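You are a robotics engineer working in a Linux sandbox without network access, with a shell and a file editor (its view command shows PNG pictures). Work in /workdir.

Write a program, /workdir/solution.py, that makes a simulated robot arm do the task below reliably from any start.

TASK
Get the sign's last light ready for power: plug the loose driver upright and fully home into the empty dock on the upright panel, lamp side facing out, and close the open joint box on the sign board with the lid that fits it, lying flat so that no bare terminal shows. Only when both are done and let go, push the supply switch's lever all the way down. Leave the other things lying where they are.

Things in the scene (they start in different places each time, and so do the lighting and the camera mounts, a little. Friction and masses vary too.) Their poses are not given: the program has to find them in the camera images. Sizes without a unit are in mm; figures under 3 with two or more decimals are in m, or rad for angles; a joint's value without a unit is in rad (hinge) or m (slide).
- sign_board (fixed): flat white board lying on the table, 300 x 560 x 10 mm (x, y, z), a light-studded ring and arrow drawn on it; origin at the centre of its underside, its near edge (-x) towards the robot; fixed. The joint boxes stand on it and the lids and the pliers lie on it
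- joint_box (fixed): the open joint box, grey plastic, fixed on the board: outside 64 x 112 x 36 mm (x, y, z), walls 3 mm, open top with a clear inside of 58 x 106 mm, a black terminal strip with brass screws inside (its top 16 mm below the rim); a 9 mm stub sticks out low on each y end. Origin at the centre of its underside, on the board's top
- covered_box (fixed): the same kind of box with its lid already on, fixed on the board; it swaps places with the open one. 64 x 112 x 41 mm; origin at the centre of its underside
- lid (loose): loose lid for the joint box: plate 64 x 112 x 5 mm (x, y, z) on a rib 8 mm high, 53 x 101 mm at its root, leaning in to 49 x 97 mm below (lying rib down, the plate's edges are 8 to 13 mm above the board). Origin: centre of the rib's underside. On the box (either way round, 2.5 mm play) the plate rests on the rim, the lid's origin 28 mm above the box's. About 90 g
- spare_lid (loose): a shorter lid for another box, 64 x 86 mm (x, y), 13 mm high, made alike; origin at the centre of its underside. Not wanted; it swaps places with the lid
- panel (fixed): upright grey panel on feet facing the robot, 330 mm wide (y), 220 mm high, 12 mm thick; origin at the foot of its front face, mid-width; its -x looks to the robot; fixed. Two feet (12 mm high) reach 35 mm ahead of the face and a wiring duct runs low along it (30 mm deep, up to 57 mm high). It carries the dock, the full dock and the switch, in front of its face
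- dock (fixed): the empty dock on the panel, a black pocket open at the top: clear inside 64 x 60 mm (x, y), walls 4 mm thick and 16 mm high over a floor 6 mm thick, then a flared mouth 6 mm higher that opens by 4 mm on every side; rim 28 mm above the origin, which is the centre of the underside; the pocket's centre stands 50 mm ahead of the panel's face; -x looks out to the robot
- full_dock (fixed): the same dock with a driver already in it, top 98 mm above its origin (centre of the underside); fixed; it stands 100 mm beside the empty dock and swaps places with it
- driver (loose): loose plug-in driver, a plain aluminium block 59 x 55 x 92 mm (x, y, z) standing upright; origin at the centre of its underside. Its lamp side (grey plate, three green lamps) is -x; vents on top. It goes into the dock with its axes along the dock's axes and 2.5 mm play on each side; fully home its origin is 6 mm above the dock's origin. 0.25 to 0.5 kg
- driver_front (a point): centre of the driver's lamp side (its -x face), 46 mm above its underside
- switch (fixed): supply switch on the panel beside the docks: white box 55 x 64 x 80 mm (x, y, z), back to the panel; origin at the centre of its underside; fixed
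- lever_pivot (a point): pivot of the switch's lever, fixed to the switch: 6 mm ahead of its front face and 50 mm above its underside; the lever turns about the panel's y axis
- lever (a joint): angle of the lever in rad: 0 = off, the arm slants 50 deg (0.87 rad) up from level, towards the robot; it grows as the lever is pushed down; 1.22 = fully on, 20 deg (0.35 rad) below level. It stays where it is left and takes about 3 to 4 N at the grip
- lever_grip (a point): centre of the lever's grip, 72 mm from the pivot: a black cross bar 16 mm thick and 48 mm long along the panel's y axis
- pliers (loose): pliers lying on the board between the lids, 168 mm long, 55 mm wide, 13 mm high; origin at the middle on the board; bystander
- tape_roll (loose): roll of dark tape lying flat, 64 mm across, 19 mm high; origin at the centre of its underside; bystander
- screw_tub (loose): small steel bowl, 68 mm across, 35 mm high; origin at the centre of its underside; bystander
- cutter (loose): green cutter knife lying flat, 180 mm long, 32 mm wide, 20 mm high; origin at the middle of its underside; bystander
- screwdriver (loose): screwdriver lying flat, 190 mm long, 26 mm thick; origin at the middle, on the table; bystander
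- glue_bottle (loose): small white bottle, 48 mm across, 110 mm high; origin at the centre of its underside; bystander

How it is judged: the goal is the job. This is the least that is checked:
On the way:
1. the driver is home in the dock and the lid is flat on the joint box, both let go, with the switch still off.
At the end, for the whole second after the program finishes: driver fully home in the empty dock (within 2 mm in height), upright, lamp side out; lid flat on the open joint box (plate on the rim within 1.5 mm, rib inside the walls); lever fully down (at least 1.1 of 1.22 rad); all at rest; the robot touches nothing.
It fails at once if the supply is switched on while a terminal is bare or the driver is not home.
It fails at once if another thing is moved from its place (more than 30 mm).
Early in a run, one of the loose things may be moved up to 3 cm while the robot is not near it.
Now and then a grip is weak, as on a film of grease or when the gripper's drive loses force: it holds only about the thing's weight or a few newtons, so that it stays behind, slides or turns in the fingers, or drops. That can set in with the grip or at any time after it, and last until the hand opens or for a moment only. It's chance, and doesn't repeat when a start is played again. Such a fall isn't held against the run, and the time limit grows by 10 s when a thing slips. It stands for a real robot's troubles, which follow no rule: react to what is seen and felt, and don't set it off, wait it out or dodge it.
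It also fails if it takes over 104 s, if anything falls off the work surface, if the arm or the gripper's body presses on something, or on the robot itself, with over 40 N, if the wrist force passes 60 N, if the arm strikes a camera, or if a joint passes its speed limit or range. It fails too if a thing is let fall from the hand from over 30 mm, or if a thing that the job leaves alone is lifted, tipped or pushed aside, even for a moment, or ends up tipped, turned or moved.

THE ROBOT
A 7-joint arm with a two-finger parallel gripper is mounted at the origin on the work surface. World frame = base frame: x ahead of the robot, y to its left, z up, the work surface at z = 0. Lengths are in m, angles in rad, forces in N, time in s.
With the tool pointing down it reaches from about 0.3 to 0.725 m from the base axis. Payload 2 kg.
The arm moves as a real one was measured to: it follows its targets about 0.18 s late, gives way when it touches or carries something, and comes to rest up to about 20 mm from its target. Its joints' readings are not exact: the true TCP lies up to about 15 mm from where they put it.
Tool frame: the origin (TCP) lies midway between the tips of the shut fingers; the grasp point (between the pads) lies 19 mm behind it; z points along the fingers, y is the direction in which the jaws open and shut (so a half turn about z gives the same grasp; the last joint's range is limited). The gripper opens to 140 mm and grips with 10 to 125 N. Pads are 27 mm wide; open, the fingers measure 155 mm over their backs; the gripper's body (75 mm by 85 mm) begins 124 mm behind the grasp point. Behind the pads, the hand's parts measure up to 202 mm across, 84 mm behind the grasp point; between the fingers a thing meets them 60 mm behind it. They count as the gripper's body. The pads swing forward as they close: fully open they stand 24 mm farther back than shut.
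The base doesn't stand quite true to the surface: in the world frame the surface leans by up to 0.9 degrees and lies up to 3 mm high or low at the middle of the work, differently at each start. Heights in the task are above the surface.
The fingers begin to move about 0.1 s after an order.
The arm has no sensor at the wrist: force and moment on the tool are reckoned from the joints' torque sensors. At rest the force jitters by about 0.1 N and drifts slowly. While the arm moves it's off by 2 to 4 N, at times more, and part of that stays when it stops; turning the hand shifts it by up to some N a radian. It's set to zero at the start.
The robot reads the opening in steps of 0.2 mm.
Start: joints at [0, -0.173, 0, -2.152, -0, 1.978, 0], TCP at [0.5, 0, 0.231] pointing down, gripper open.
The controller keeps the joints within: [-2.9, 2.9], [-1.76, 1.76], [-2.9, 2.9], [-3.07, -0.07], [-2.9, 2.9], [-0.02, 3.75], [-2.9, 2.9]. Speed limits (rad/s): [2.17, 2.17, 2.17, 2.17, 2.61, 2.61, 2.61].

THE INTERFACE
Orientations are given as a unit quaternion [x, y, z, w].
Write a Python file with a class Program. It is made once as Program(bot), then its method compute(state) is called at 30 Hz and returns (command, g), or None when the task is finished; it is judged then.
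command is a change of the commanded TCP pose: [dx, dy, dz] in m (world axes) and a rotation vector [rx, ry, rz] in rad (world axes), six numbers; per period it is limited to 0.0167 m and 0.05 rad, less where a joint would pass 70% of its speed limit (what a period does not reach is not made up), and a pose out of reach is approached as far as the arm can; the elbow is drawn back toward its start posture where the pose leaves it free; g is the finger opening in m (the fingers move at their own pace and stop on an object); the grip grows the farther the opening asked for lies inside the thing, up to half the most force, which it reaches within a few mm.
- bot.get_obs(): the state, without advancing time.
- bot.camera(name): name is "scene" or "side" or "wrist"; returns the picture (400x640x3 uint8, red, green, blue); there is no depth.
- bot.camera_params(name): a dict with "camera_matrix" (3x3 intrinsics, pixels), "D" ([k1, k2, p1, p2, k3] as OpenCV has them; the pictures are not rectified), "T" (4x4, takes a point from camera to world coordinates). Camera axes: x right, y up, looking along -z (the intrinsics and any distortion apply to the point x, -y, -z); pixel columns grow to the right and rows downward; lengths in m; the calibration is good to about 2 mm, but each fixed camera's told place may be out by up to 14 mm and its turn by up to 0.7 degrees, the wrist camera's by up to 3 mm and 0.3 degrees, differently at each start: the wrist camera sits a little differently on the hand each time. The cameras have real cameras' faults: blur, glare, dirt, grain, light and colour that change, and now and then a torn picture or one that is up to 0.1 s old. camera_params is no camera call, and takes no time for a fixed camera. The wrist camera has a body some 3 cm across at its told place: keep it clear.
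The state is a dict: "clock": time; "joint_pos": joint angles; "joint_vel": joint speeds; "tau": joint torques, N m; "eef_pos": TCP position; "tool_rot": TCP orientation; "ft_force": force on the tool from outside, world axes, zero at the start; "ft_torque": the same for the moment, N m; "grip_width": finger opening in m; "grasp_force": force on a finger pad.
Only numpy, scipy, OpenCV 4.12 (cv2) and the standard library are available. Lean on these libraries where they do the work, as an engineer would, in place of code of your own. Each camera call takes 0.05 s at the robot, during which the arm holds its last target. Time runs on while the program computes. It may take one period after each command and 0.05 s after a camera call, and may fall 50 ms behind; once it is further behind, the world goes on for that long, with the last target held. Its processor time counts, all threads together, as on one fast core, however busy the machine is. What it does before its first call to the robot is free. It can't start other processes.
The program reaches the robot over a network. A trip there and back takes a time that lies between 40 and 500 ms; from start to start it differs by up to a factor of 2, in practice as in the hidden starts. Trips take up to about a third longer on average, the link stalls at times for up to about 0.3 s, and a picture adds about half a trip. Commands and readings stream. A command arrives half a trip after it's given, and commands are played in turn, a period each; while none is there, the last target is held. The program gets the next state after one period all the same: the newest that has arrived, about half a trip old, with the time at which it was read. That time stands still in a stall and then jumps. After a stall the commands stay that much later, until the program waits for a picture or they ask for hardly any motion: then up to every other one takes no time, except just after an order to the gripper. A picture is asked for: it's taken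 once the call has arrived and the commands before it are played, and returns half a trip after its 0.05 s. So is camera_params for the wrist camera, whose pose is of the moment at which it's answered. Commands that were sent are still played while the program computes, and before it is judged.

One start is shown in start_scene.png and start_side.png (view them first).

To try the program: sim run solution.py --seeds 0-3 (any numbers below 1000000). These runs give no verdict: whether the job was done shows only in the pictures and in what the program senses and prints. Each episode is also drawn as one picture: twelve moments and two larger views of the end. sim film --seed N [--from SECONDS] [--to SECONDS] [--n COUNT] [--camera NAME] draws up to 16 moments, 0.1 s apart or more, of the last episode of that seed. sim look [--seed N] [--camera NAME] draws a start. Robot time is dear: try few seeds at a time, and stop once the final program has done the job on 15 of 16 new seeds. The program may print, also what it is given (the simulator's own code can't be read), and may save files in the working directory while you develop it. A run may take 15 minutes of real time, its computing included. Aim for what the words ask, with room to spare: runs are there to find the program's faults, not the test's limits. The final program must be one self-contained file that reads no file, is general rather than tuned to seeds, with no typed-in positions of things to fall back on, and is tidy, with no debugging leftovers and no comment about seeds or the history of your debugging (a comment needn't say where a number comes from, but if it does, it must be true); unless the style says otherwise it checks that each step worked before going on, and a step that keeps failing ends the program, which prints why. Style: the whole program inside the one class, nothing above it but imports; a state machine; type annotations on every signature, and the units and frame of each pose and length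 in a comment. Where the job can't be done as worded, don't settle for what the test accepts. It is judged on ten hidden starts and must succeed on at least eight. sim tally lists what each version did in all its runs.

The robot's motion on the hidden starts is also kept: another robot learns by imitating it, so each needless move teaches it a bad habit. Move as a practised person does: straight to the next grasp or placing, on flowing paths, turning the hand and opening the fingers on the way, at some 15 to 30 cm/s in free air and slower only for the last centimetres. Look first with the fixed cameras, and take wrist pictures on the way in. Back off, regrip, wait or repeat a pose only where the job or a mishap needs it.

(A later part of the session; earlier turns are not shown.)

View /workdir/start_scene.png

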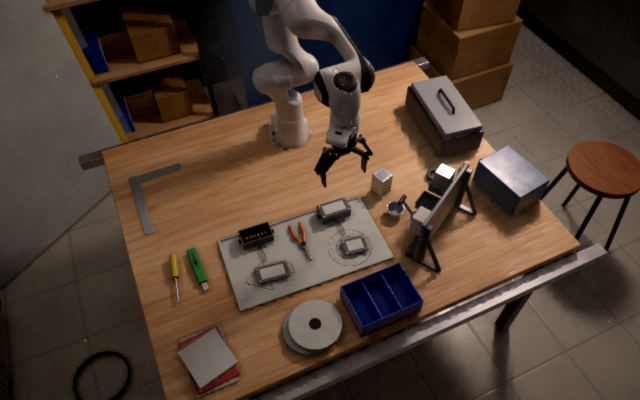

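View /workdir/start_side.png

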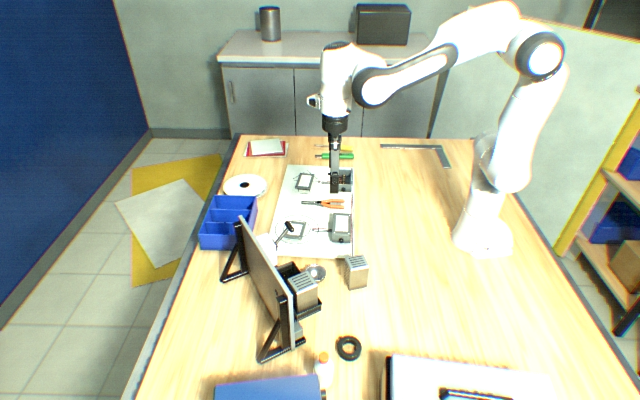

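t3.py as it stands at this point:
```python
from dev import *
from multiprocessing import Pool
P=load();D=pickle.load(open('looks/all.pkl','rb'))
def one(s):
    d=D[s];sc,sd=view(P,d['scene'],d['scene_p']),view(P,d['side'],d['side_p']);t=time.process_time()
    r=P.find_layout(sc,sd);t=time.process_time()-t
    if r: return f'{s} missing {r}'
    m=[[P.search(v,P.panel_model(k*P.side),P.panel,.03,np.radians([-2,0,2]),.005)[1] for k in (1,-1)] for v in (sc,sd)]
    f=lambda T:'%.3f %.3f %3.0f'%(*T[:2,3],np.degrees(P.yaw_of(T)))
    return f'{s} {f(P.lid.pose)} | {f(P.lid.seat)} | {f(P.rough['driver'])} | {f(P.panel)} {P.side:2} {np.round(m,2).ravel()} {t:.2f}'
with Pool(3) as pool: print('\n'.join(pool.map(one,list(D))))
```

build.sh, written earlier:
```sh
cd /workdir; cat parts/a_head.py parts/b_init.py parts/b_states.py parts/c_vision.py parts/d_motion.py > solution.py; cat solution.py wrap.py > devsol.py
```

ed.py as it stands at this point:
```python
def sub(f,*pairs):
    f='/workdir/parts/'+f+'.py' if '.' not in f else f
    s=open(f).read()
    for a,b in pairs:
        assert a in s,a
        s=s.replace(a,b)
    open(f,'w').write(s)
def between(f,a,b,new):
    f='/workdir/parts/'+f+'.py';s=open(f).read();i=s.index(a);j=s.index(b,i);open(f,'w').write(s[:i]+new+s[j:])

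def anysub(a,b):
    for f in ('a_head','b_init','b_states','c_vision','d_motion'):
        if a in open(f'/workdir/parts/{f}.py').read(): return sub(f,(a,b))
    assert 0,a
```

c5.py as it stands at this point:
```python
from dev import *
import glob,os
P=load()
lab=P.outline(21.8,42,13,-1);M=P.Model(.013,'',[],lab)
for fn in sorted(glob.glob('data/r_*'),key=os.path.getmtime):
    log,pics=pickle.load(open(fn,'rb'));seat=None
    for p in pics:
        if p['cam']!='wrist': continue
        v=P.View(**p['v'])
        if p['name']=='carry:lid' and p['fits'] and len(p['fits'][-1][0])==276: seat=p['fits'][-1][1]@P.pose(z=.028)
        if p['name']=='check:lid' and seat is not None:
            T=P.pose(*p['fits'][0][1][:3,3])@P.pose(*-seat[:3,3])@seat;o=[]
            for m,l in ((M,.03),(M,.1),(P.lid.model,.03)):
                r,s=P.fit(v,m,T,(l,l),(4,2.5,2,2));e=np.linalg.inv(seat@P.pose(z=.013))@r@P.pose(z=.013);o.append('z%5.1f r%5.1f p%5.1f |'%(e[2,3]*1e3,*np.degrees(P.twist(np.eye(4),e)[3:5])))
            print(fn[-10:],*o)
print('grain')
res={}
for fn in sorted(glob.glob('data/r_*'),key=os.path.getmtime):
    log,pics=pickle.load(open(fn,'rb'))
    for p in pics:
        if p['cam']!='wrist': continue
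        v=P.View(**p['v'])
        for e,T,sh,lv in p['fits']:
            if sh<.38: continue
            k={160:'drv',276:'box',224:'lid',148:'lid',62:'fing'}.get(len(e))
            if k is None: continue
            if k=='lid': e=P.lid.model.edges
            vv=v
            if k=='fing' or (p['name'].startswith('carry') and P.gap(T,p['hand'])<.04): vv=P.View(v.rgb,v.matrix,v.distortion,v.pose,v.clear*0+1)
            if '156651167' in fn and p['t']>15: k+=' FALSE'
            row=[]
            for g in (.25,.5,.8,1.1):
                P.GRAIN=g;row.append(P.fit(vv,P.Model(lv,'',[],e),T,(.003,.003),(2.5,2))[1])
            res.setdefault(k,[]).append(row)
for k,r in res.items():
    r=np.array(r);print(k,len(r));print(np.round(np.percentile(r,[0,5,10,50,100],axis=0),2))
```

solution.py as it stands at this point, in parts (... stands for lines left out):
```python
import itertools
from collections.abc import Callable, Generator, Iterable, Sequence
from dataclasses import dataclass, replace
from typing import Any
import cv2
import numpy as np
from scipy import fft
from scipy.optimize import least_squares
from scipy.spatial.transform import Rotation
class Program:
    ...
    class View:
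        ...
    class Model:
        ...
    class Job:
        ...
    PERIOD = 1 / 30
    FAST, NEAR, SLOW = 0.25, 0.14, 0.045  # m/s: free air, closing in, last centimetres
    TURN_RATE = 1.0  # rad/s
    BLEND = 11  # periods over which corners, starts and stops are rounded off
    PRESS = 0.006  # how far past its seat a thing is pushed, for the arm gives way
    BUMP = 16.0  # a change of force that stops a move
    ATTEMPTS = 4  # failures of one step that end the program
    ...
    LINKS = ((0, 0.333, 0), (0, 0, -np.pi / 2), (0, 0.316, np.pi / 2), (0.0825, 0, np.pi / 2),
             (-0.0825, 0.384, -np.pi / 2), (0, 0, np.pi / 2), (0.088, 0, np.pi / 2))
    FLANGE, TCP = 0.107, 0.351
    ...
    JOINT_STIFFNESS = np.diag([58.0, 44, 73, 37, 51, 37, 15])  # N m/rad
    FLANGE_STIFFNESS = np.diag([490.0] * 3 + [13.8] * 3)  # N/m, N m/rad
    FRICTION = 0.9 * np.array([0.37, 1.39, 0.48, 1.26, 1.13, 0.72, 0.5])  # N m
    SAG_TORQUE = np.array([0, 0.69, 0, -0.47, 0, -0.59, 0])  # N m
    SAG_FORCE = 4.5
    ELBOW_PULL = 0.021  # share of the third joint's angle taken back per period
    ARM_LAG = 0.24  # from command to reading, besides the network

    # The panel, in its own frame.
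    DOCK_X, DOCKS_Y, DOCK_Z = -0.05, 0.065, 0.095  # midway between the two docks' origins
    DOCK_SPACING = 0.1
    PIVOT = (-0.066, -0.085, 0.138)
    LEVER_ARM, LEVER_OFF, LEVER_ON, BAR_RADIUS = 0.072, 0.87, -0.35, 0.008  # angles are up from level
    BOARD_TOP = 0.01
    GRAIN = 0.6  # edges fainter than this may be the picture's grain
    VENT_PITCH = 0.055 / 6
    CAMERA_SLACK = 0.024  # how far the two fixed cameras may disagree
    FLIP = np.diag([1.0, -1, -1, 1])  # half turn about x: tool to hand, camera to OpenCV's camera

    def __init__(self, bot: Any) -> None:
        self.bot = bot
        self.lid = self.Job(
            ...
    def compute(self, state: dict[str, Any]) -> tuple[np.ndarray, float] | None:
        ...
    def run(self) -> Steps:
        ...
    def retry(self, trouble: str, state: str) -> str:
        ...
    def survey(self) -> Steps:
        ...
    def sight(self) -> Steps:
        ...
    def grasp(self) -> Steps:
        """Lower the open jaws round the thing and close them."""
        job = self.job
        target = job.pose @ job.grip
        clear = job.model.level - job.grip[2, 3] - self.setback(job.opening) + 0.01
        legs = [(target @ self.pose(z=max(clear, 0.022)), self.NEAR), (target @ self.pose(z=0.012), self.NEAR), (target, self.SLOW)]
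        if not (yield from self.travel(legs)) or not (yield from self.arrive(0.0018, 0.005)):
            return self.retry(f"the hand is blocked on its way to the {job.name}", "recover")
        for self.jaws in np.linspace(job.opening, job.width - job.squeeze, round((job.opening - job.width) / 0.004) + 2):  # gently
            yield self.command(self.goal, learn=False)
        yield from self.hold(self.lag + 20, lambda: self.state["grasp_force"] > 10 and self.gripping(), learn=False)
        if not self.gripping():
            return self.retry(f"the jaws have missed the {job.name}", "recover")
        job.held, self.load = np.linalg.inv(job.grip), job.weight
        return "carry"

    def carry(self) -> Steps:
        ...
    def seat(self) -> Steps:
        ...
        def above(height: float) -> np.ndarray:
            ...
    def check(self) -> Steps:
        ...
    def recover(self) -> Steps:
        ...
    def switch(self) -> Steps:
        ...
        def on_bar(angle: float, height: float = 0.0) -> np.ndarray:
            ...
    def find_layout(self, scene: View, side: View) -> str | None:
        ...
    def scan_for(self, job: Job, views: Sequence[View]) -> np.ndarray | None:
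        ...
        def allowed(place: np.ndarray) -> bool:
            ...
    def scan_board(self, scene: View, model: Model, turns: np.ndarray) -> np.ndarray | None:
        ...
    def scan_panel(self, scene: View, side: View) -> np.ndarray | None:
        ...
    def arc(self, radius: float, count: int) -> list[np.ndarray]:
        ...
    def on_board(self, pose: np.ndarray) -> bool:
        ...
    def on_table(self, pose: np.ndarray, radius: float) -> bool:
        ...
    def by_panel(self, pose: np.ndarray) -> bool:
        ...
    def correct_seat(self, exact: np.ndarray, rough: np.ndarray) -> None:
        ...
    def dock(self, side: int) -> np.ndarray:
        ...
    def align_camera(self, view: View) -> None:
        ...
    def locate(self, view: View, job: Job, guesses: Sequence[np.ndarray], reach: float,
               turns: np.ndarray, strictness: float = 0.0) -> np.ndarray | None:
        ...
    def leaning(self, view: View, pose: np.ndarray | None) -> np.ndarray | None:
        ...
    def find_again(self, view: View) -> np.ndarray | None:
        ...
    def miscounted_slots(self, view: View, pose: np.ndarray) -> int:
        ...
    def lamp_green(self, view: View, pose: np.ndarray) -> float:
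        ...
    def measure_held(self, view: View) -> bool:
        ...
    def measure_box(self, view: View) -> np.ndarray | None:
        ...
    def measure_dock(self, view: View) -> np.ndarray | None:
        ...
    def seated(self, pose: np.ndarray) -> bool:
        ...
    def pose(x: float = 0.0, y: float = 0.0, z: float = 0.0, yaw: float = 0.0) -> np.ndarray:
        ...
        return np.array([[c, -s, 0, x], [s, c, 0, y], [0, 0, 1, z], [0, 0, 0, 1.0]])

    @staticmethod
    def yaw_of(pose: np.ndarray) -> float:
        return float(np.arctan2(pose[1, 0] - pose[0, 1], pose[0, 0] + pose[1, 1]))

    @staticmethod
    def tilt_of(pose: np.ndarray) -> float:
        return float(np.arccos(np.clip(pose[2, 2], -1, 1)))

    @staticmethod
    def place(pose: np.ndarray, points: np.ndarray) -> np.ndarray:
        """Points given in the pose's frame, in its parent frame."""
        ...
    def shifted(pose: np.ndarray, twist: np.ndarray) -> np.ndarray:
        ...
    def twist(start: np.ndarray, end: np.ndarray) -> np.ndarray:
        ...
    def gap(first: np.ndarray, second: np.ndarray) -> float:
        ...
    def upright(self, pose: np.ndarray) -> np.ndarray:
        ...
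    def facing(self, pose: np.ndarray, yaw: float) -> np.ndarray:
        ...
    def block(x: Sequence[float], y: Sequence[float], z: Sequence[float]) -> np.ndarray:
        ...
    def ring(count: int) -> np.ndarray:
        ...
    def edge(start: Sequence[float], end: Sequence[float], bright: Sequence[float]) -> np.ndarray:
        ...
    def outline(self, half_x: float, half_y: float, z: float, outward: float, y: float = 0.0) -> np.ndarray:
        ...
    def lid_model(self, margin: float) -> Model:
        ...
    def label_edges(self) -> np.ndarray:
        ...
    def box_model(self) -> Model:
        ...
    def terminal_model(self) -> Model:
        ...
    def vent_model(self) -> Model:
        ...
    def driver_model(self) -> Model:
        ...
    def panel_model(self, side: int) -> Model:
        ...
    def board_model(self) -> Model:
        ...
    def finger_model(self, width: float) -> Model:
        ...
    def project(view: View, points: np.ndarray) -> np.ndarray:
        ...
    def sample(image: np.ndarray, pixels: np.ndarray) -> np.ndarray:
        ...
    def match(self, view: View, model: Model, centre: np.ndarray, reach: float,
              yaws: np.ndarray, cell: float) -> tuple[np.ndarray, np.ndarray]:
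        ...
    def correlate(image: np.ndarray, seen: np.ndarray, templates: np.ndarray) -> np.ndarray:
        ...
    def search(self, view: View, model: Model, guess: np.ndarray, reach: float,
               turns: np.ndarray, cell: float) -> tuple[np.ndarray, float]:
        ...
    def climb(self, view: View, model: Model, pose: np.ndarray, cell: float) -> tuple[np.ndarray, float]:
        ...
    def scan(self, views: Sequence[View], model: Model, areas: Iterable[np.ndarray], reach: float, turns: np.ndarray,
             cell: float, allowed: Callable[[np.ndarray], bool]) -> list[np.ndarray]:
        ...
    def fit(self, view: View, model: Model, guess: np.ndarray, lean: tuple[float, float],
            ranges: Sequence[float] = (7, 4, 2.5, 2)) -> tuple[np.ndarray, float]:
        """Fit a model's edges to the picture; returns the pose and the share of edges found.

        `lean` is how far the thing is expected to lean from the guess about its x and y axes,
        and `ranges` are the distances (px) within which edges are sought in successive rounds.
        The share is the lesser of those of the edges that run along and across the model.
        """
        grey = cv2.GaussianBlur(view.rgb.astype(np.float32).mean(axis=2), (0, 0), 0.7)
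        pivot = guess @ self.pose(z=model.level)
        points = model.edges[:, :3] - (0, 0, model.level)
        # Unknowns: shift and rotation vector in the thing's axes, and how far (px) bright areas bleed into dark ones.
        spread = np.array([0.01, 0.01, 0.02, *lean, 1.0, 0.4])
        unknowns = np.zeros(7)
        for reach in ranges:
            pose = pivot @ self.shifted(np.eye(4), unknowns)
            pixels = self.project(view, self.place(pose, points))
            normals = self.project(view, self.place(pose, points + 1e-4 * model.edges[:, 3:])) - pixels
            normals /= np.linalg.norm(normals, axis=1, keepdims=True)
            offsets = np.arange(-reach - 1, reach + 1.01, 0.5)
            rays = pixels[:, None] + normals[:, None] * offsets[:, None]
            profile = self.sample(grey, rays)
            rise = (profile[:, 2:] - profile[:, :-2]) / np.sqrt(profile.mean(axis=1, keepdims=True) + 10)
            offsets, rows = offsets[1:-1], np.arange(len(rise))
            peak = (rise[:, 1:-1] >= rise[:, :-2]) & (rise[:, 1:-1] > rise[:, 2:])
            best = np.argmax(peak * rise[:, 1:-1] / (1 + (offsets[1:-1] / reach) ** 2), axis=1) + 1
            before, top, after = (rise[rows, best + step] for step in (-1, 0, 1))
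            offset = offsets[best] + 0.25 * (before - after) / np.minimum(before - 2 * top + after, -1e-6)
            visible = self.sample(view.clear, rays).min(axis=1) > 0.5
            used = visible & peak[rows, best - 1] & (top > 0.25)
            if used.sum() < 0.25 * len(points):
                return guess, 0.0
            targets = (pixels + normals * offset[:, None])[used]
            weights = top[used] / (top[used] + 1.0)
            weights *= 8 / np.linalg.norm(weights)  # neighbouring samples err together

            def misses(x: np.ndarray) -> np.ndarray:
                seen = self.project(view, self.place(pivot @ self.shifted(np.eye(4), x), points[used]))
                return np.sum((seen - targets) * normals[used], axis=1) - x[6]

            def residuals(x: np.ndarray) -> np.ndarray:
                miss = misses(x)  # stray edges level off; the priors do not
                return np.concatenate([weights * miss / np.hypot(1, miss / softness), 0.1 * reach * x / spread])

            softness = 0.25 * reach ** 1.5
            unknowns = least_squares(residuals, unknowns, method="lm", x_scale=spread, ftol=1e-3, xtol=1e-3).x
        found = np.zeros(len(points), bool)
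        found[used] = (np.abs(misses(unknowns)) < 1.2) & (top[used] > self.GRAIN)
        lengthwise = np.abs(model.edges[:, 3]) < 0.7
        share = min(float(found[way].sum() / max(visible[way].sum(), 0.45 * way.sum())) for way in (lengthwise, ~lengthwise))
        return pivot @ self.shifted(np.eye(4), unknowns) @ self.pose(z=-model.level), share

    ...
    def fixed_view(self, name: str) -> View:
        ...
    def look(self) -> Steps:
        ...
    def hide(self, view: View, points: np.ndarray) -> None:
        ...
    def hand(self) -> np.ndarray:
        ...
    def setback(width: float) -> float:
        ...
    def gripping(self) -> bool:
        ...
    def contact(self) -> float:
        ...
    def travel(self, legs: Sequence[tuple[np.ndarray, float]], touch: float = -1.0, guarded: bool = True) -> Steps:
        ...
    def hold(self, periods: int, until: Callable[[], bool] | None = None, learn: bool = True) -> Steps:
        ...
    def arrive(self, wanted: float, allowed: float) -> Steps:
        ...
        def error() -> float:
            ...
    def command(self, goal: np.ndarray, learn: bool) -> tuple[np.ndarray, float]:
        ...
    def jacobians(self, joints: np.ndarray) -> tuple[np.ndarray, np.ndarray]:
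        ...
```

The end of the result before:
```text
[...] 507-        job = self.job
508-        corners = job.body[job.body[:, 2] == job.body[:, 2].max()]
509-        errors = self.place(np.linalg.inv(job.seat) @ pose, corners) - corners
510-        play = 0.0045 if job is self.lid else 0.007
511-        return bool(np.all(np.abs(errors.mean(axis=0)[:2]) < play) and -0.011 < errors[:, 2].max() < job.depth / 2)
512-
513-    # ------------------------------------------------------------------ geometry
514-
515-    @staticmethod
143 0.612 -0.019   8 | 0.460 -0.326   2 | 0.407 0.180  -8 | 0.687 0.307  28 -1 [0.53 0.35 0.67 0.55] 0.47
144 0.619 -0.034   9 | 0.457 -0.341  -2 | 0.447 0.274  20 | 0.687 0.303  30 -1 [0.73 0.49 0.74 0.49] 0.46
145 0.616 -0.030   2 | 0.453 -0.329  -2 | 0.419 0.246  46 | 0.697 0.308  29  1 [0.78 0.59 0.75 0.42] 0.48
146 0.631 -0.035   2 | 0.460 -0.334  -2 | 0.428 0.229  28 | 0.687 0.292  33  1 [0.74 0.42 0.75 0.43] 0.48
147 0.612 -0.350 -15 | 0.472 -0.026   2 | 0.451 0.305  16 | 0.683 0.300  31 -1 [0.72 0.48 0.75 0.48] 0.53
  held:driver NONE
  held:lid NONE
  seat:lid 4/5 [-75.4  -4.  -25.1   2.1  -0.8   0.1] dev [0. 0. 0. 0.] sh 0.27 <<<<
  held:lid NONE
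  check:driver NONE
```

```bash
cd /workdir && cat > e5.py <<'E'
from ed import *
anysub("    GRAIN = 0.6  # edges fainter than this may be the picture's grain\n","    GRAIN = 3.5  # grey levels per px; fainter edges may be the picture's grain\n")
anysub('''            rise = (profile[:, 2:] - profile[:, :-2]) / np.sqrt(profile.mean(axis=1, keepdims=True) + 10)
''','''            light = np.sqrt(profile.mean(axis=1) + 10)
            rise = (profile[:, 2:] - profile[:, :-2]) / light[:, None]
''')
anysub("(top[used] > self.GRAIN)","((top * light)[used] > self.GRAIN)")
anysub('''        job.held, self.load = np.linalg.inv(job.grip), job.weight
''','''        x, _, z = (np.linalg.inv(self.hand()) @ job.pose)[:3, 3]
        job.held, self.load = self.pose(x=x, z=z), job.weight  # the pads centre and square it
''')
for f in ('b_states','c_vision','d_motion'):
    if 'def tilt_of' in open(f'parts/{f}.py').read(): between(f,'    def tilt_of','    def place','')
E
python3 e5.py; python3 - <<'E'
from ed import *
sub('/workdir/wrap.py',("    def _sp(","    def tilt_of(s,T): return np.arccos(np.clip(T[2,2],-1,1))\n    def _sp("))
E
sh build.sh; grep -n "def place" -B3 solution.py; sed -i 's/(.25,.5,.8,1.1)/(0,3,3.5,4.5)/' c5.py; OMP_NUM_THREADS=1 python3 c5.py | sed -n '/grain/,$p';  OMP_NUM_THREADS=1 python3 reg2.py | grep -E "<<<|NONE" | grep -v seat:driver;  OMP_NUM_THREADS=1 python3 t3.py
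```

```text
524-        return float(np.arctan2(pose[1, 0] - pose[0, 1], pose[0, 0] + pose[1, 1]))
525-
526-    @staticmethod
527:    def place(pose: np.ndarray, points: np.ndarray) -> np.ndarray:
grain
fing 19
[[0.43 0.43 0.43 0.43]
 [0.44 0.44 0.44 0.44]
 [0.46 0.46 0.46 0.46]
 [0.62 0.62 0.62 0.62]
 [0.88 0.88 0.88 0.88]]
lid 68
[[0.   0.   0.   0.  ]
 [0.3  0.3  0.3  0.3 ]
 [0.59 0.59 0.59 0.56]
 [0.73 0.73 0.73 0.73]
 [0.82 0.82 0.82 0.82]]
box 14
[[0.47 0.44 0.43 0.42]
 [0.5  0.49 0.48 0.48]
 [0.53 0.53 0.53 0.53]
 [0.68 0.68 0.68 0.66]
 [0.83 0.8  0.79 0.74]]
drv 54
[[0.5  0.5  0.5  0.4 ]
 [0.82 0.82 0.82 0.82]
 [0.92 0.92 0.92 0.92]
 [1.   1.   1.   1.  ]
 [1.   1.   1.   1.  ]]
drv FALSE 11
[[0.29 0.17 0.12 0.06]
 [0.3  0.18 0.14 0.08]
 [0.3  0.2  0.15 0.1 ]
 [0.43 0.35 0.31 0.22]
 [0.6  0.6  0.6  0.6 ]]
  held:driver NONE
  held:driver 5/5 [ -1.3  -1.1 -47.3  23.9  -0.4  -0.6] dev [0.2 9.1 0.4 0.1] sh 0.05 <<<<
  held:lid 5/5 [-1.9 -0.9  1.5 -1.8  3.2 -0.3] dev [ 5.2  2.8 11.7  0. ] sh 0.38 <<<<
  check:driver NONE
100 0.636 -0.021  15 | 0.488 -0.022  -2 | 0.436 0.288  16 | 0.701 0.302  26  1 [0.67 0.4  0.64 0.54] 0.69
101 0.615 -0.315  -2 | 0.479 -0.334   2 | 0.432 0.222   4 | 0.697 0.306  32  1 [0.76 0.44 0.72 0.6 ] 0.49
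102 0.604 -0.026  13 | 0.460 -0.330  -2 | 0.408 0.208  16 | 0.693 0.289  29 -1 [0.78 0.53 0.72 0.68] 0.38
103 0.595 -0.015  -6 | 0.456 -0.042   2 | 0.414 0.205  44 | 0.685 0.293  23 -1 [0.76 0.51 0.65 0.4 ] 0.45
104 0.624 -0.346  -8 | 0.472 -0.018  -2 | 0.425 0.295  16 | 0.693 0.295  29 -1 [0.79 0.45 0.75 0.65] 0.72
105 0.620 -0.014  -2 | 0.468 -0.322   2 | 0.436 0.288  12 | 0.685 0.302  27  1 [0.75 0.53 0.76 0.52] 0.66
106 0.619 -0.042   8 | 0.473 -0.047   2 | 0.440 0.204   6 | 0.669 0.302  31  1 [0.74 0.5  0.79 0.47] 0.60
107 0.616 -0.323  -4 | 0.465 -0.330   2 | 0.422 0.246  16 | 0.701 0.306  26  1 [0.7  0.38 0.64 0.52] 0.85
108 0.612 -0.307  -6 | 0.464 -0.322   2 | 0.409 0.253  24 | 0.693 0.301  28  1 [0.79 0.47 0.8  0.5 ] 0.85
109 0.608 -0.314  15 | 0.468 -0.022  -2 | 0.419 0.263  20 | 0.681 0.297  30 -1 [0.78 0.54 0.71 0.55] 0.62
110 0.628 -0.022  -2 | 0.464 -0.027   2 | 0.447 0.211  48 | 0.687 0.301  29  1 [0.74 0.49 0.77 0.59] 0.36
111 0.611 -0.346  -6 | 0.456 -0.042   2 | 0.429 0.288  24 | 0.701 0.294  26 -1 [0.77 0.51 0.6  0.61] 0.43
112 0.609 -0.306 -13 | 0.453 -0.015  -2 | 0.454 0.302  12 | 0.679 0.297  28 -1 [0.76 0.47 0.65 0.57] 0.47
113 0.616 -0.046  13 | 0.447 -0.337  -2 | 0.415 0.242  20 | 0.681 0.301  29  1 [0.72 0.47 0.79 0.58] 0.47
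114 0.616 -0.350  13 | 0.464 -0.038  -2 | 0.409 0.267  12 | 0.685 0.300  25  1 [0.67 0.47 0.65 0.37] 0.54
115 0.627 -0.006   6 | 0.465 -0.330   2 | 0.415 0.229  16 | 0.683 0.291  24 -1 [0.79 0.48 0.77 0.61] 0.43
116 0.628 -0.345  17 | 0.456 -0.322   2 | 0.416 0.243  40 | 0.677 0.298  28  1 [0.78 0.57 0.81 0.45] 0.81
117 0.631 -0.323   6 | 0.460 -0.338  -2 | 0.412 0.284  24 | 0.685 0.291  23 -1 [0.76 0.52 0.7  0.61] 0.69
118 0.619 -0.326   0 | 0.464 -0.310  -2 | 0.449 0.257   4 | 0.685 0.302  24 -1 [0.74 0.48 0.65 0.6 ] 0.69
119 0.624 -0.035 -17 | 0.480 -0.026  -2 | 0.415 0.225   6 | 0.697 0.302  33  1 [0.7  0.47 0.73 0.55] 0.68
120 0.620 -0.342   2 | 0.468 -0.039   2 | 0.443 0.257  42 | 0.693 0.302  30  1 [0.76 0.45 0.82 0.59] 0.86
121 0.616 -0.322   9 | 0.460 -0.341   2 | 0.446 0.303  10 | 0.693 0.299  24 -1 [0.74 0.43 0.65 0.48] 0.79
122 0.628 -0.054  -9 | 0.476 -0.034  -2 | 0.422 0.218  12 | 0.693 0.297  23 -1 [0.74 0.46 0.74 0.56] 0.45
123 0.608 -0.337  13 | 0.464 -0.337  -2 | 0.418 0.275  10 | 0.673 0.298  32  1 [0.48 0.47 0.62 0.33] 0.45
124 0.624 -0.035   8 | 0.467 -0.018   2 | 0.450 0.211  10 | 0.687 0.295  29 -1 [0.65 0.33 0.72 0.56] 0.48
125 0.616 -0.022  -9 | 0.460 -0.330  -2 | 0.415 0.239   6 | 0.677 0.305  30 -1 [0.73 0.48 0.72 0.63] 0.42
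126 0.616 -0.338 -13 | 0.440 -0.030   2 | 0.416 0.246  30 | 0.693 0.294  31  1 [0.73 0.44 0.65 0.56] 0.46
127 0.596 -0.042   6 | 0.437 -0.042   2 | 0.433 0.211  20 | 0.689 0.301  29  1 [0.68 0.54 0.75 0.38] 0.42
128 0.612 -0.038  15 | 0.460 -0.030  -2 | 0.457 0.187  40 | 0.683 0.298  26  1 [0.64 0.25 0.71 0.48] 0.81
129 0.604 -0.046  13 | 0.471 -0.342   2 | 0.416 0.257  12 | 0.697 0.289  29 -1 [0.73 0.48 0.59 0.58] 0.69
130 0.607 -0.322   0 | 0.465 -0.039  -2 | 0.412 0.225  12 | 0.685 0.289  29  1 [0.75 0.45 0.77 0.59] 0.83
131 0.616 -0.030  15 | 0.461 -0.018  -2 | 0.433 0.253  12 | 0.685 0.306  30  1 [0.73 0.52 0.59 0.27] 0.83
132 0.628 -0.318   9 | 0.456 -0.022   2 | 0.443 0.229  40 | 0.689 0.300  26  1 [0.76 0.51 0.8  0.53] 0.46
133 0.620 -0.046   9 | 0.475 -0.330   2 | 0.415 0.267  40 | 0.695 0.292  31  1 [0.73 0.51 0.59 0.36] 0.48
134 0.623 -0.042  -4 | 0.464 -0.030   2 | 0.411 0.271  10 | 0.691 0.307  30  1 [0.75 0.47 0.77 0.41] 0.65
135 0.612 -0.042  17 | 0.451 -0.045   2 | 0.454 0.274  24 | 0.689 0.308  27  1 [0.73 0.53 0.71 0.37] 0.47
136 0.608 -0.034   6 | 0.448 -0.337  -2 | 0.423 0.298  16 | 0.687 0.303  29  1 [0.63 0.33 0.75 0.52] 0.49
137 0.624 -0.355   8 | 0.464 -0.038   2 | 0.447 0.302   0 | 0.685 0.292  32 -1 [0.64 0.42 0.68 0.53] 0.46
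138 0.623 -0.322  -2 | 0.464 -0.326   2 | 0.450 0.295  24 | 0.705 0.302  26  1 [0.73 0.49 0.66 0.5 ] 0.49
139 0.620 -0.350   2 | 0.457 -0.318  -2 | 0.422 0.221  44 | 0.697 0.306  32  1 [0.74 0.37 0.79 0.55] 0.46
140 0.612 -0.330 -15 | 0.469 -0.022  -2 | 0.437 0.232  36 | 0.685 0.297  29 -1 [0.77 0.54 0.62 0.34] 0.43
141 0.616 0.002  -9 | 0.461 -0.313  -2 | 0.418 0.211  22 | 0.689 0.294  26 -1 [0.73 0.46 0.59 0.45] 0.47
142 0.616 -0.330  15 | 0.445 -0.039   2 | 0.443 0.222  40 | 0.689 0.306  31 -1 [0.68 0.4  0.71 0.47] 0.48
143 0.612 -0.019   8 | 0.460 -0.326   2 | 0.407 0.180  -8 | 0.687 0.307  28 -1 [0.53 0.35 0.67 0.55] 0.46
144 0.619 -0.034   9 | 0.457 -0.341  -2 | 0.447 0.274  20 | 0.687 0.303  30 -1 [0.73 0.49 0.74 0.49] 0.46
145 0.616 -0.030   2 | 0.453 -0.329  -2 | 0.419 0.246  46 | 0.697 0.308  29  1 [0.78 0.59 0.75 0.42] 0.52
146 0.631 -0.035   2 | 0.460 -0.334  -2 | 0.428 0.229  28 | 0.687 0.292  33  1 [0.74 0.42 0.75 0.43] 0.53
147 0.612 -0.350 -15 | 0.472 -0.026   2 | 0.451 0.305  16 | 0.683 0.300  31 -1 [0.72 0.48 0.75 0.48] 0.52
```

```bash
cd /workdir && cat > e6.py <<'E'
from ed import *
anysub('''        if pose is None or abs((np.linalg.inv(hand) @ pose)[1, 3]) > 0.005:
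            return False
        job.held = np.linalg.inv(hand) @ pose
        return True''','''        if pose is None:
            return False
        held = np.linalg.inv(hand) @ pose
        _, aside, slid = np.abs(held @ job.grip)[:3, 3]
        if aside > 0.005 or (job is self.lid and slid > 0.008):  # the pads could not be holding it there
            return False
        job.held = held
        return True''')
anysub("np.abs(held @ job.grip)[:3, 3]","np.abs(held[:3, 3] + job.grip[:3, 3])")
E
python3 e6.py; sh build.sh
mk(){ (cat devsol.py; echo "FAULTS=$2"; cat fault.py) > $1; }
mk fa.py "{'box':(0,0.007),'seat:driver':(1,8)}"; mk fb.py "{'carry:lid':(22,28),'carry:driver':(9,11)}"
sim run fa.py --seeds 15; sim run fb.py --seeds 16
```

```text
seed 15: ran (21.7 s, 0.87 s of it while the program computed)
  peaks (forces smoothed over 0.04 s; joint_speed as a share of its limit): {'wrist_N': 5.75, 'joint_speed': 0.3}
  printed:
    LOG data/r_190309820.pkl
    lag 10 lid (615.0 -350.0 10.0 y-6.0 t0.0) box (464.0 -18.0 38.0 y-2.0 t0.0) drv (442.6 200.8 0.0 y16.0 t0.0) dock (583.4 381.2 101.0 y26.2 t0.0) 1
      3.3 sight:lid fit n62 (615.5 -354.1 69.7 y-6.2 t0.5) sh 0.24 inhand (-1.4 -4.2 4.4 y-0.1 t0.1) 
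      3.3 sight:lid fit n224 (615.1 -369.4 10.5 y-7.0 t0.6) sh 0.71 inhand (-0.4 -19.0 -54.8 y-0.8 t0.9) 
    5.9 s: the jaws have missed the lid (1 of 4)
       close Fz max 5.3 w 109.5 f 1 err [5.1 0.2 5.4]
      7.5 recover:lid fit n224 (616.3 -373.1 9.9 y-7.4 t0.5) sh 0.79 inhand (-1.3 -3.7 -77.8 y-0.9 t0.6) 
      7.5 recover:lid fit n76 (616.3 -373.2 11.6 y-7.6 t1.7) sh 1.00 inhand (-1.3 -3.8 -76.1 y-1.0 t1.7) 
       seated False (164.1 -339.7 -25.6 y-5.6 t2.2)
      8.7 sight:lid fit n62 (619.1 -375.0 63.2 y-6.6 t1.7) sh 0.50 inhand (2.6 -1.9 -4.6 y0.7 t0.1) 
      8.7 sight:lid fit n224 (614.7 -370.4 15.4 y-7.5 t1.2) sh 0.79 inhand (-3.4 3.0 -52.2 y-0.1 t1.8) 
      8.7 sight:lid fit n76 (614.6 -370.4 16.6 y-7.5 t0.9) sh 1.00 inhand (-3.5 3.0 -51.0 y-0.2 t0.8) 
    10.9 s: the jaws have missed the lid (2 of 4)
       close Fz max 11.2 w 109.5 f 0 err [0.2 0.6 0.5]
     12.5 recover:lid fit n224 (615.7 -369.9 13.9 y-7.3 t0.6) sh 0.78 inhand (0.3 -1.9 -81.4 y0.2 t0.9) 
     12.5 recover:lid fit n76 (615.7 -370.2 14.3 y-7.6 t1.6) sh 1.00 inhand (0.3 -2.1 -81.0 y-0.1 t1.8) 
       seated False (163.6 -336.6 -22.9 y-5.7 t1.7)
     13.4 sight:lid fit n224 (616.4 -369.6 15.2 y-7.7 t1.6) sh 0.78 inhand (-0.0 -0.6 -50.5 y-0.2 t0.6) 
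     13.4 sight:lid fit n76 (616.2 -369.4 17.0 y-7.4 t0.8) sh 1.00 inhand (-0.2 -0.5 -48.7 y0.1 t1.1) 
    15.7 s: the jaws have missed the lid (3 of 4)
       close Fz max 2.4 w 109.5 f 0 err [ 0.2  0.1 -0.2]
     17.1 recover:lid fit n224 (616.1 -371.1 13.4 y-7.6 t0.3) sh 0.78 inhand (0.6 -1.5 -82.2 y0.1 t0.4) 
     17.1 recover:lid fit n76 (616.0 -371.2 14.6 y-7.9 t1.3) sh 1.00 inhand (0.4 -1.6 -81.1 y-0.1 t0.9) 
       seated False (163.8 -337.7 -22.6 y-5.9 t1.6)
     18.1 sight:lid fit n224 (616.8 -370.6 14.9 y-7.9 t1.1) sh 0.79 inhand (1.0 0.0 -53.0 y-0.1 t1.3) 
     18.1 sight:lid fit n76 (616.7 -370.5 16.4 y-7.7 t1.0) sh 1.00 inhand (1.0 0.1 -51.5 y0.1 t0.5) 
    20.3 s: the jaws have missed the lid (4 of 4)
       close Fz max 6.1 w 109.5 f 0 err [0.9 0.2 0.4]
    Gave up.
seed 15 drawn, picture: /workdir/pics/film_32_15.png
1 run
seed 16: ran (34.01 s, 0.98 s of it while the program computed)
  peaks (forces smoothed over 0.04 s; joint_speed as a share of its limit): {'wrist_N': 15.1, 'joint_speed': 0.52}
  printed:
    LOG data/r_198314100.pkl
    lag 12 lid (616.0 -302.0 10.0 y6.0 t0.0) box (448.0 -314.0 38.0 y-2.0 t0.0) drv (439.6 270.8 0.0 y2.0 t0.0) dock (630.6 301.4 101.0 y29.8 t0.0) -1
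      3.5 sight:lid fit n62 (622.2 -305.2 65.9 y5.5 t1.1) sh 0.79 inhand (1.3 -1.8 1.2 y-0.2 t0.3) 
      3.5 sight:lid fit n224 (613.2 -324.3 19.3 y4.3 t1.6) sh 0.78 inhand (-10.0 -19.5 -45.4 y-1.4 t2.2) 
       close Fz max 2.5 w 110.9 f 18 err [1.  0.2 1.7]
    FAULT loosen carry:lid 6.6417
      7.8 carry:lid fit n224 (523.5 -330.7 66.9 y-4.8 t1.2) sh 0.09 inhand (7.2 -2.7 -13.2 y-2.8 t0.4) 
      7.8 carry:lid fit n224 (520.7 -323.1 78.3 y-4.7 t0.6) sh 0.49 inhand (3.8 4.8 -1.9 y-2.6 t1.0) 
      7.8 carry:lid fit n224 (515.6 -327.7 70.0 y-2.1 t1.5) sh 0.00 inhand (-1.0 -0.0 -10.2 y0.0 t0.0) 
      7.8 carry:lid fit n224 (524.1 -324.1 66.6 y-4.7 t1.4) sh 0.31 inhand (7.5 3.9 -13.4 y-2.7 t0.2) 
      7.8 carry:lid fit n224 (515.1 -327.2 88.0 y-4.9 t12.8) sh 0.07 inhand (-1.9 0.5 7.7 y-2.9 t11.3) 
      7.8 carry:lid fit n224 (515.8 -320.4 87.5 y-5.2 t12.6) sh 0.39 inhand (-1.4 7.3 7.2 y-3.1 t11.1) 
      7.8 carry:lid fit n224 (524.5 -329.6 70.0 y-4.6 t8.6) sh 0.12 inhand (8.1 -1.6 -10.1 y-2.5 t10.1) 
      7.8 carry:lid fit n224 (520.7 -319.9 93.2 y-4.8 t7.4) sh 0.49 inhand (3.3 8.0 13.0 y-2.7 t8.9) 
      7.8 carry:lid fit n224 (515.2 -327.7 58.0 y-2.1 t1.5) sh 0.00 inhand (-1.0 -0.0 -22.2 y0.0 t0.0) 
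      7.8 carry:lid fit n224 (522.5 -340.2 66.9 y-4.6 t2.3) sh 0.29 inhand (6.6 -12.3 -13.2 y-2.5 t0.8) 
      7.8 carry:lid fit n224 (510.5 -330.9 84.8 y-5.6 t24.4) sh 0.14 inhand (-6.3 -3.4 4.4 y-3.5 t22.9) 
      7.8 carry:lid fit n224 (519.3 -322.3 83.0 y-5.4 t24.1) sh 0.27 inhand (2.2 5.5 2.9 y-3.3 t22.6) 
      7.8 carry:lid fit n224 (528.0 -332.6 66.2 y-4.5 t21.3) sh 0.06 inhand (11.7 -4.5 -13.7 y-2.4 t22.8) 
      7.8 carry:lid fit n224 (523.6 -320.5 92.0 y-4.8 t20.4) sh 0.26 inhand (6.3 7.5 11.9 y-2.8 t21.9) 
    7.8 s: the lid cannot be made out in the hand (1 of 4)
    7.8 s: the lid has slipped out of the hand (1 of 4)
      9.1 recover:lid fit n224 (406.6 -337.1 47.3 y-7.0 t1.6) sh 0.00 inhand (-110.7 -13.1 -48.6 y-4.5 t1.5) 
      9.1 recover:lid fit n224 (406.8 -339.1 55.3 y-7.0 t1.6) sh 0.00 inhand (-110.4 -15.0 -40.6 y-4.5 t1.5) 
      9.1 recover:lid fit n224 (406.7 -339.1 51.3 y-2.0 t9.6) sh 0.00 inhand (-110.5 -15.1 -44.6 y0.5 t9.5) 
      9.1 recover:lid fit n224 (406.7 -337.2 51.3 y-7.0 t6.5) sh 0.00 inhand (-110.6 -13.2 -44.6 y-4.5 t6.6) 
      9.1 recover:lid fit n224 (406.8 -337.1 51.3 y-7.1 t4.5) sh 0.00 inhand (-110.5 -13.1 -44.6 y-4.5 t4.5) 
      9.1 recover:lid fit n224 (406.6 -339.1 51.3 y-6.9 t5.2) sh 0.00 inhand (-110.6 -15.1 -44.6 y-4.4 t5.1) 
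      9.1 recover:lid fit n224 (543.3 -334.1 16.9 y-4.7 t0.5) sh 0.79 inhand (25.9 -4.0 -78.7 y-2.1 t0.4) 
      9.1 recover:lid fit n76 (543.2 -334.2 17.6 y-4.9 t1.2) sh 1.00 inhand (25.8 -4.1 -77.9 y-2.4 t1.1) 
       seated False (97.3 -5.3 -27.1 y-2.9 t1.8)
     10.6 sight:lid fit n224 (543.8 -334.1 18.3 y-4.9 t1.4) sh 0.79 inhand (-1.0 -0.3 -52.9 y-0.3 t1.0) 
     10.6 sight:lid fit n76 (544.0 -334.2 18.3 y-4.9 t1.6) sh 1.00 inhand (-0.8 -0.4 -53.0 y-0.3 t0.7) 
       close Fz max 2.1 w 110.9 f 20 err [-1.2  0.4 -1.6]
     13.8 carry:lid fit n224 (516.2 -324.3 85.6 y-2.5 t2.3) sh 0.94 inhand (1.4 0.1 6.0 y-0.0 t0.3) 
     13.8 carry:lid fit n276 (445.1 -336.5 23.0 y-1.5 t0.6) sh 0.50 inhand (-66.9 -15.0 -59.0 y1.0 t1.8) 
       seat end err mm [ 0.  -0.  -4.3] F [-2.1  1.8  2.5] grip 18
       entry err [-0.3 -1.1  9.1] [-0.1 -0.1 -0.3]
     17.3 check:lid fit n224 (443.9 -337.6 46.9 y-1.5 t0.9) sh 0.78 inhand (-3.6 -0.8 -63.1 y-0.1 t0.2) 
     17.3 check:lid fit n76 (443.8 -337.5 49.6 y-1.5 t2.9) sh 1.00 inhand (-3.7 -0.7 -60.4 y-0.1 t2.5) 
       seated True (-2.1 -1.4 -1.4 y-0.0 t3.1)
     20.9 sight:driver fit n160 (430.5 237.7 5.2 y-0.3 t0.3) sh 1.00 inhand (14.5 7.4 -127.8 y-2.6 t0.2) lamp 0.08
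       close Fz max 0.8 w 54.3 f 28 err [ 0.4  1.4 -1.3]
    FAULT loosen carry:driver 22.9083
     24.8 carry:driver fit n160 (623.8 286.3 160.7 y28.8 t0.4) sh 0.00 inhand (10.4 0.1 -61.2 y-0.0 t0.1) lamp 0.02
     24.8 carry:driver fit n160 (628.1 267.7 158.6 y28.7 t0.4) sh 0.07 inhand (5.2 -18.4 -63.2 y-0.1 t0.1) lamp 0.07
     24.8 carry:driver fit n160 (616.1 271.4 160.1 y29.0 t0.4) sh 0.89 inhand (-3.5 -9.3 -61.8 y0.2 t0.3) lamp 0.19
     24.8 carry:driver fit n160 (612.1 279.7 160.2 y29.0 t0.7) sh 1.00 inhand (-3.1 -0.1 -61.7 y0.2 t0.6) lamp 0.19
     24.8 carry:driver fit n160 (577.9 377.2 99.1 y29.3 t0.2) sh 1.00 inhand (14.0 101.5 -123.3 y0.4 t0.5) lamp 0.21
       seat end err mm [0.8 0.3 1.4] F [-0.9  0.   6.8] grip 65
       entry err [-2.9  0.7 23.4] [0.1 0.3 0.2]
     28.5 check:driver fit n160 (628.1 290.6 103.2 y28.8 t0.4) sh 1.00 inhand (16.3 0.5 -140.2 y-0.4 t0.2) lamp 0.16
       seated True (0.9 -0.0 0.5 y-0.5 t0.4)
       switch end err mm [-72.7  -3.3 -17.1] F [-2.9 -3.1 13.4] grip 0
    Done: the box is closed, the driver is home and the supply is on.
seed 16 drawn, picture: /workdir/pics/film_33_16.png
1 run
```

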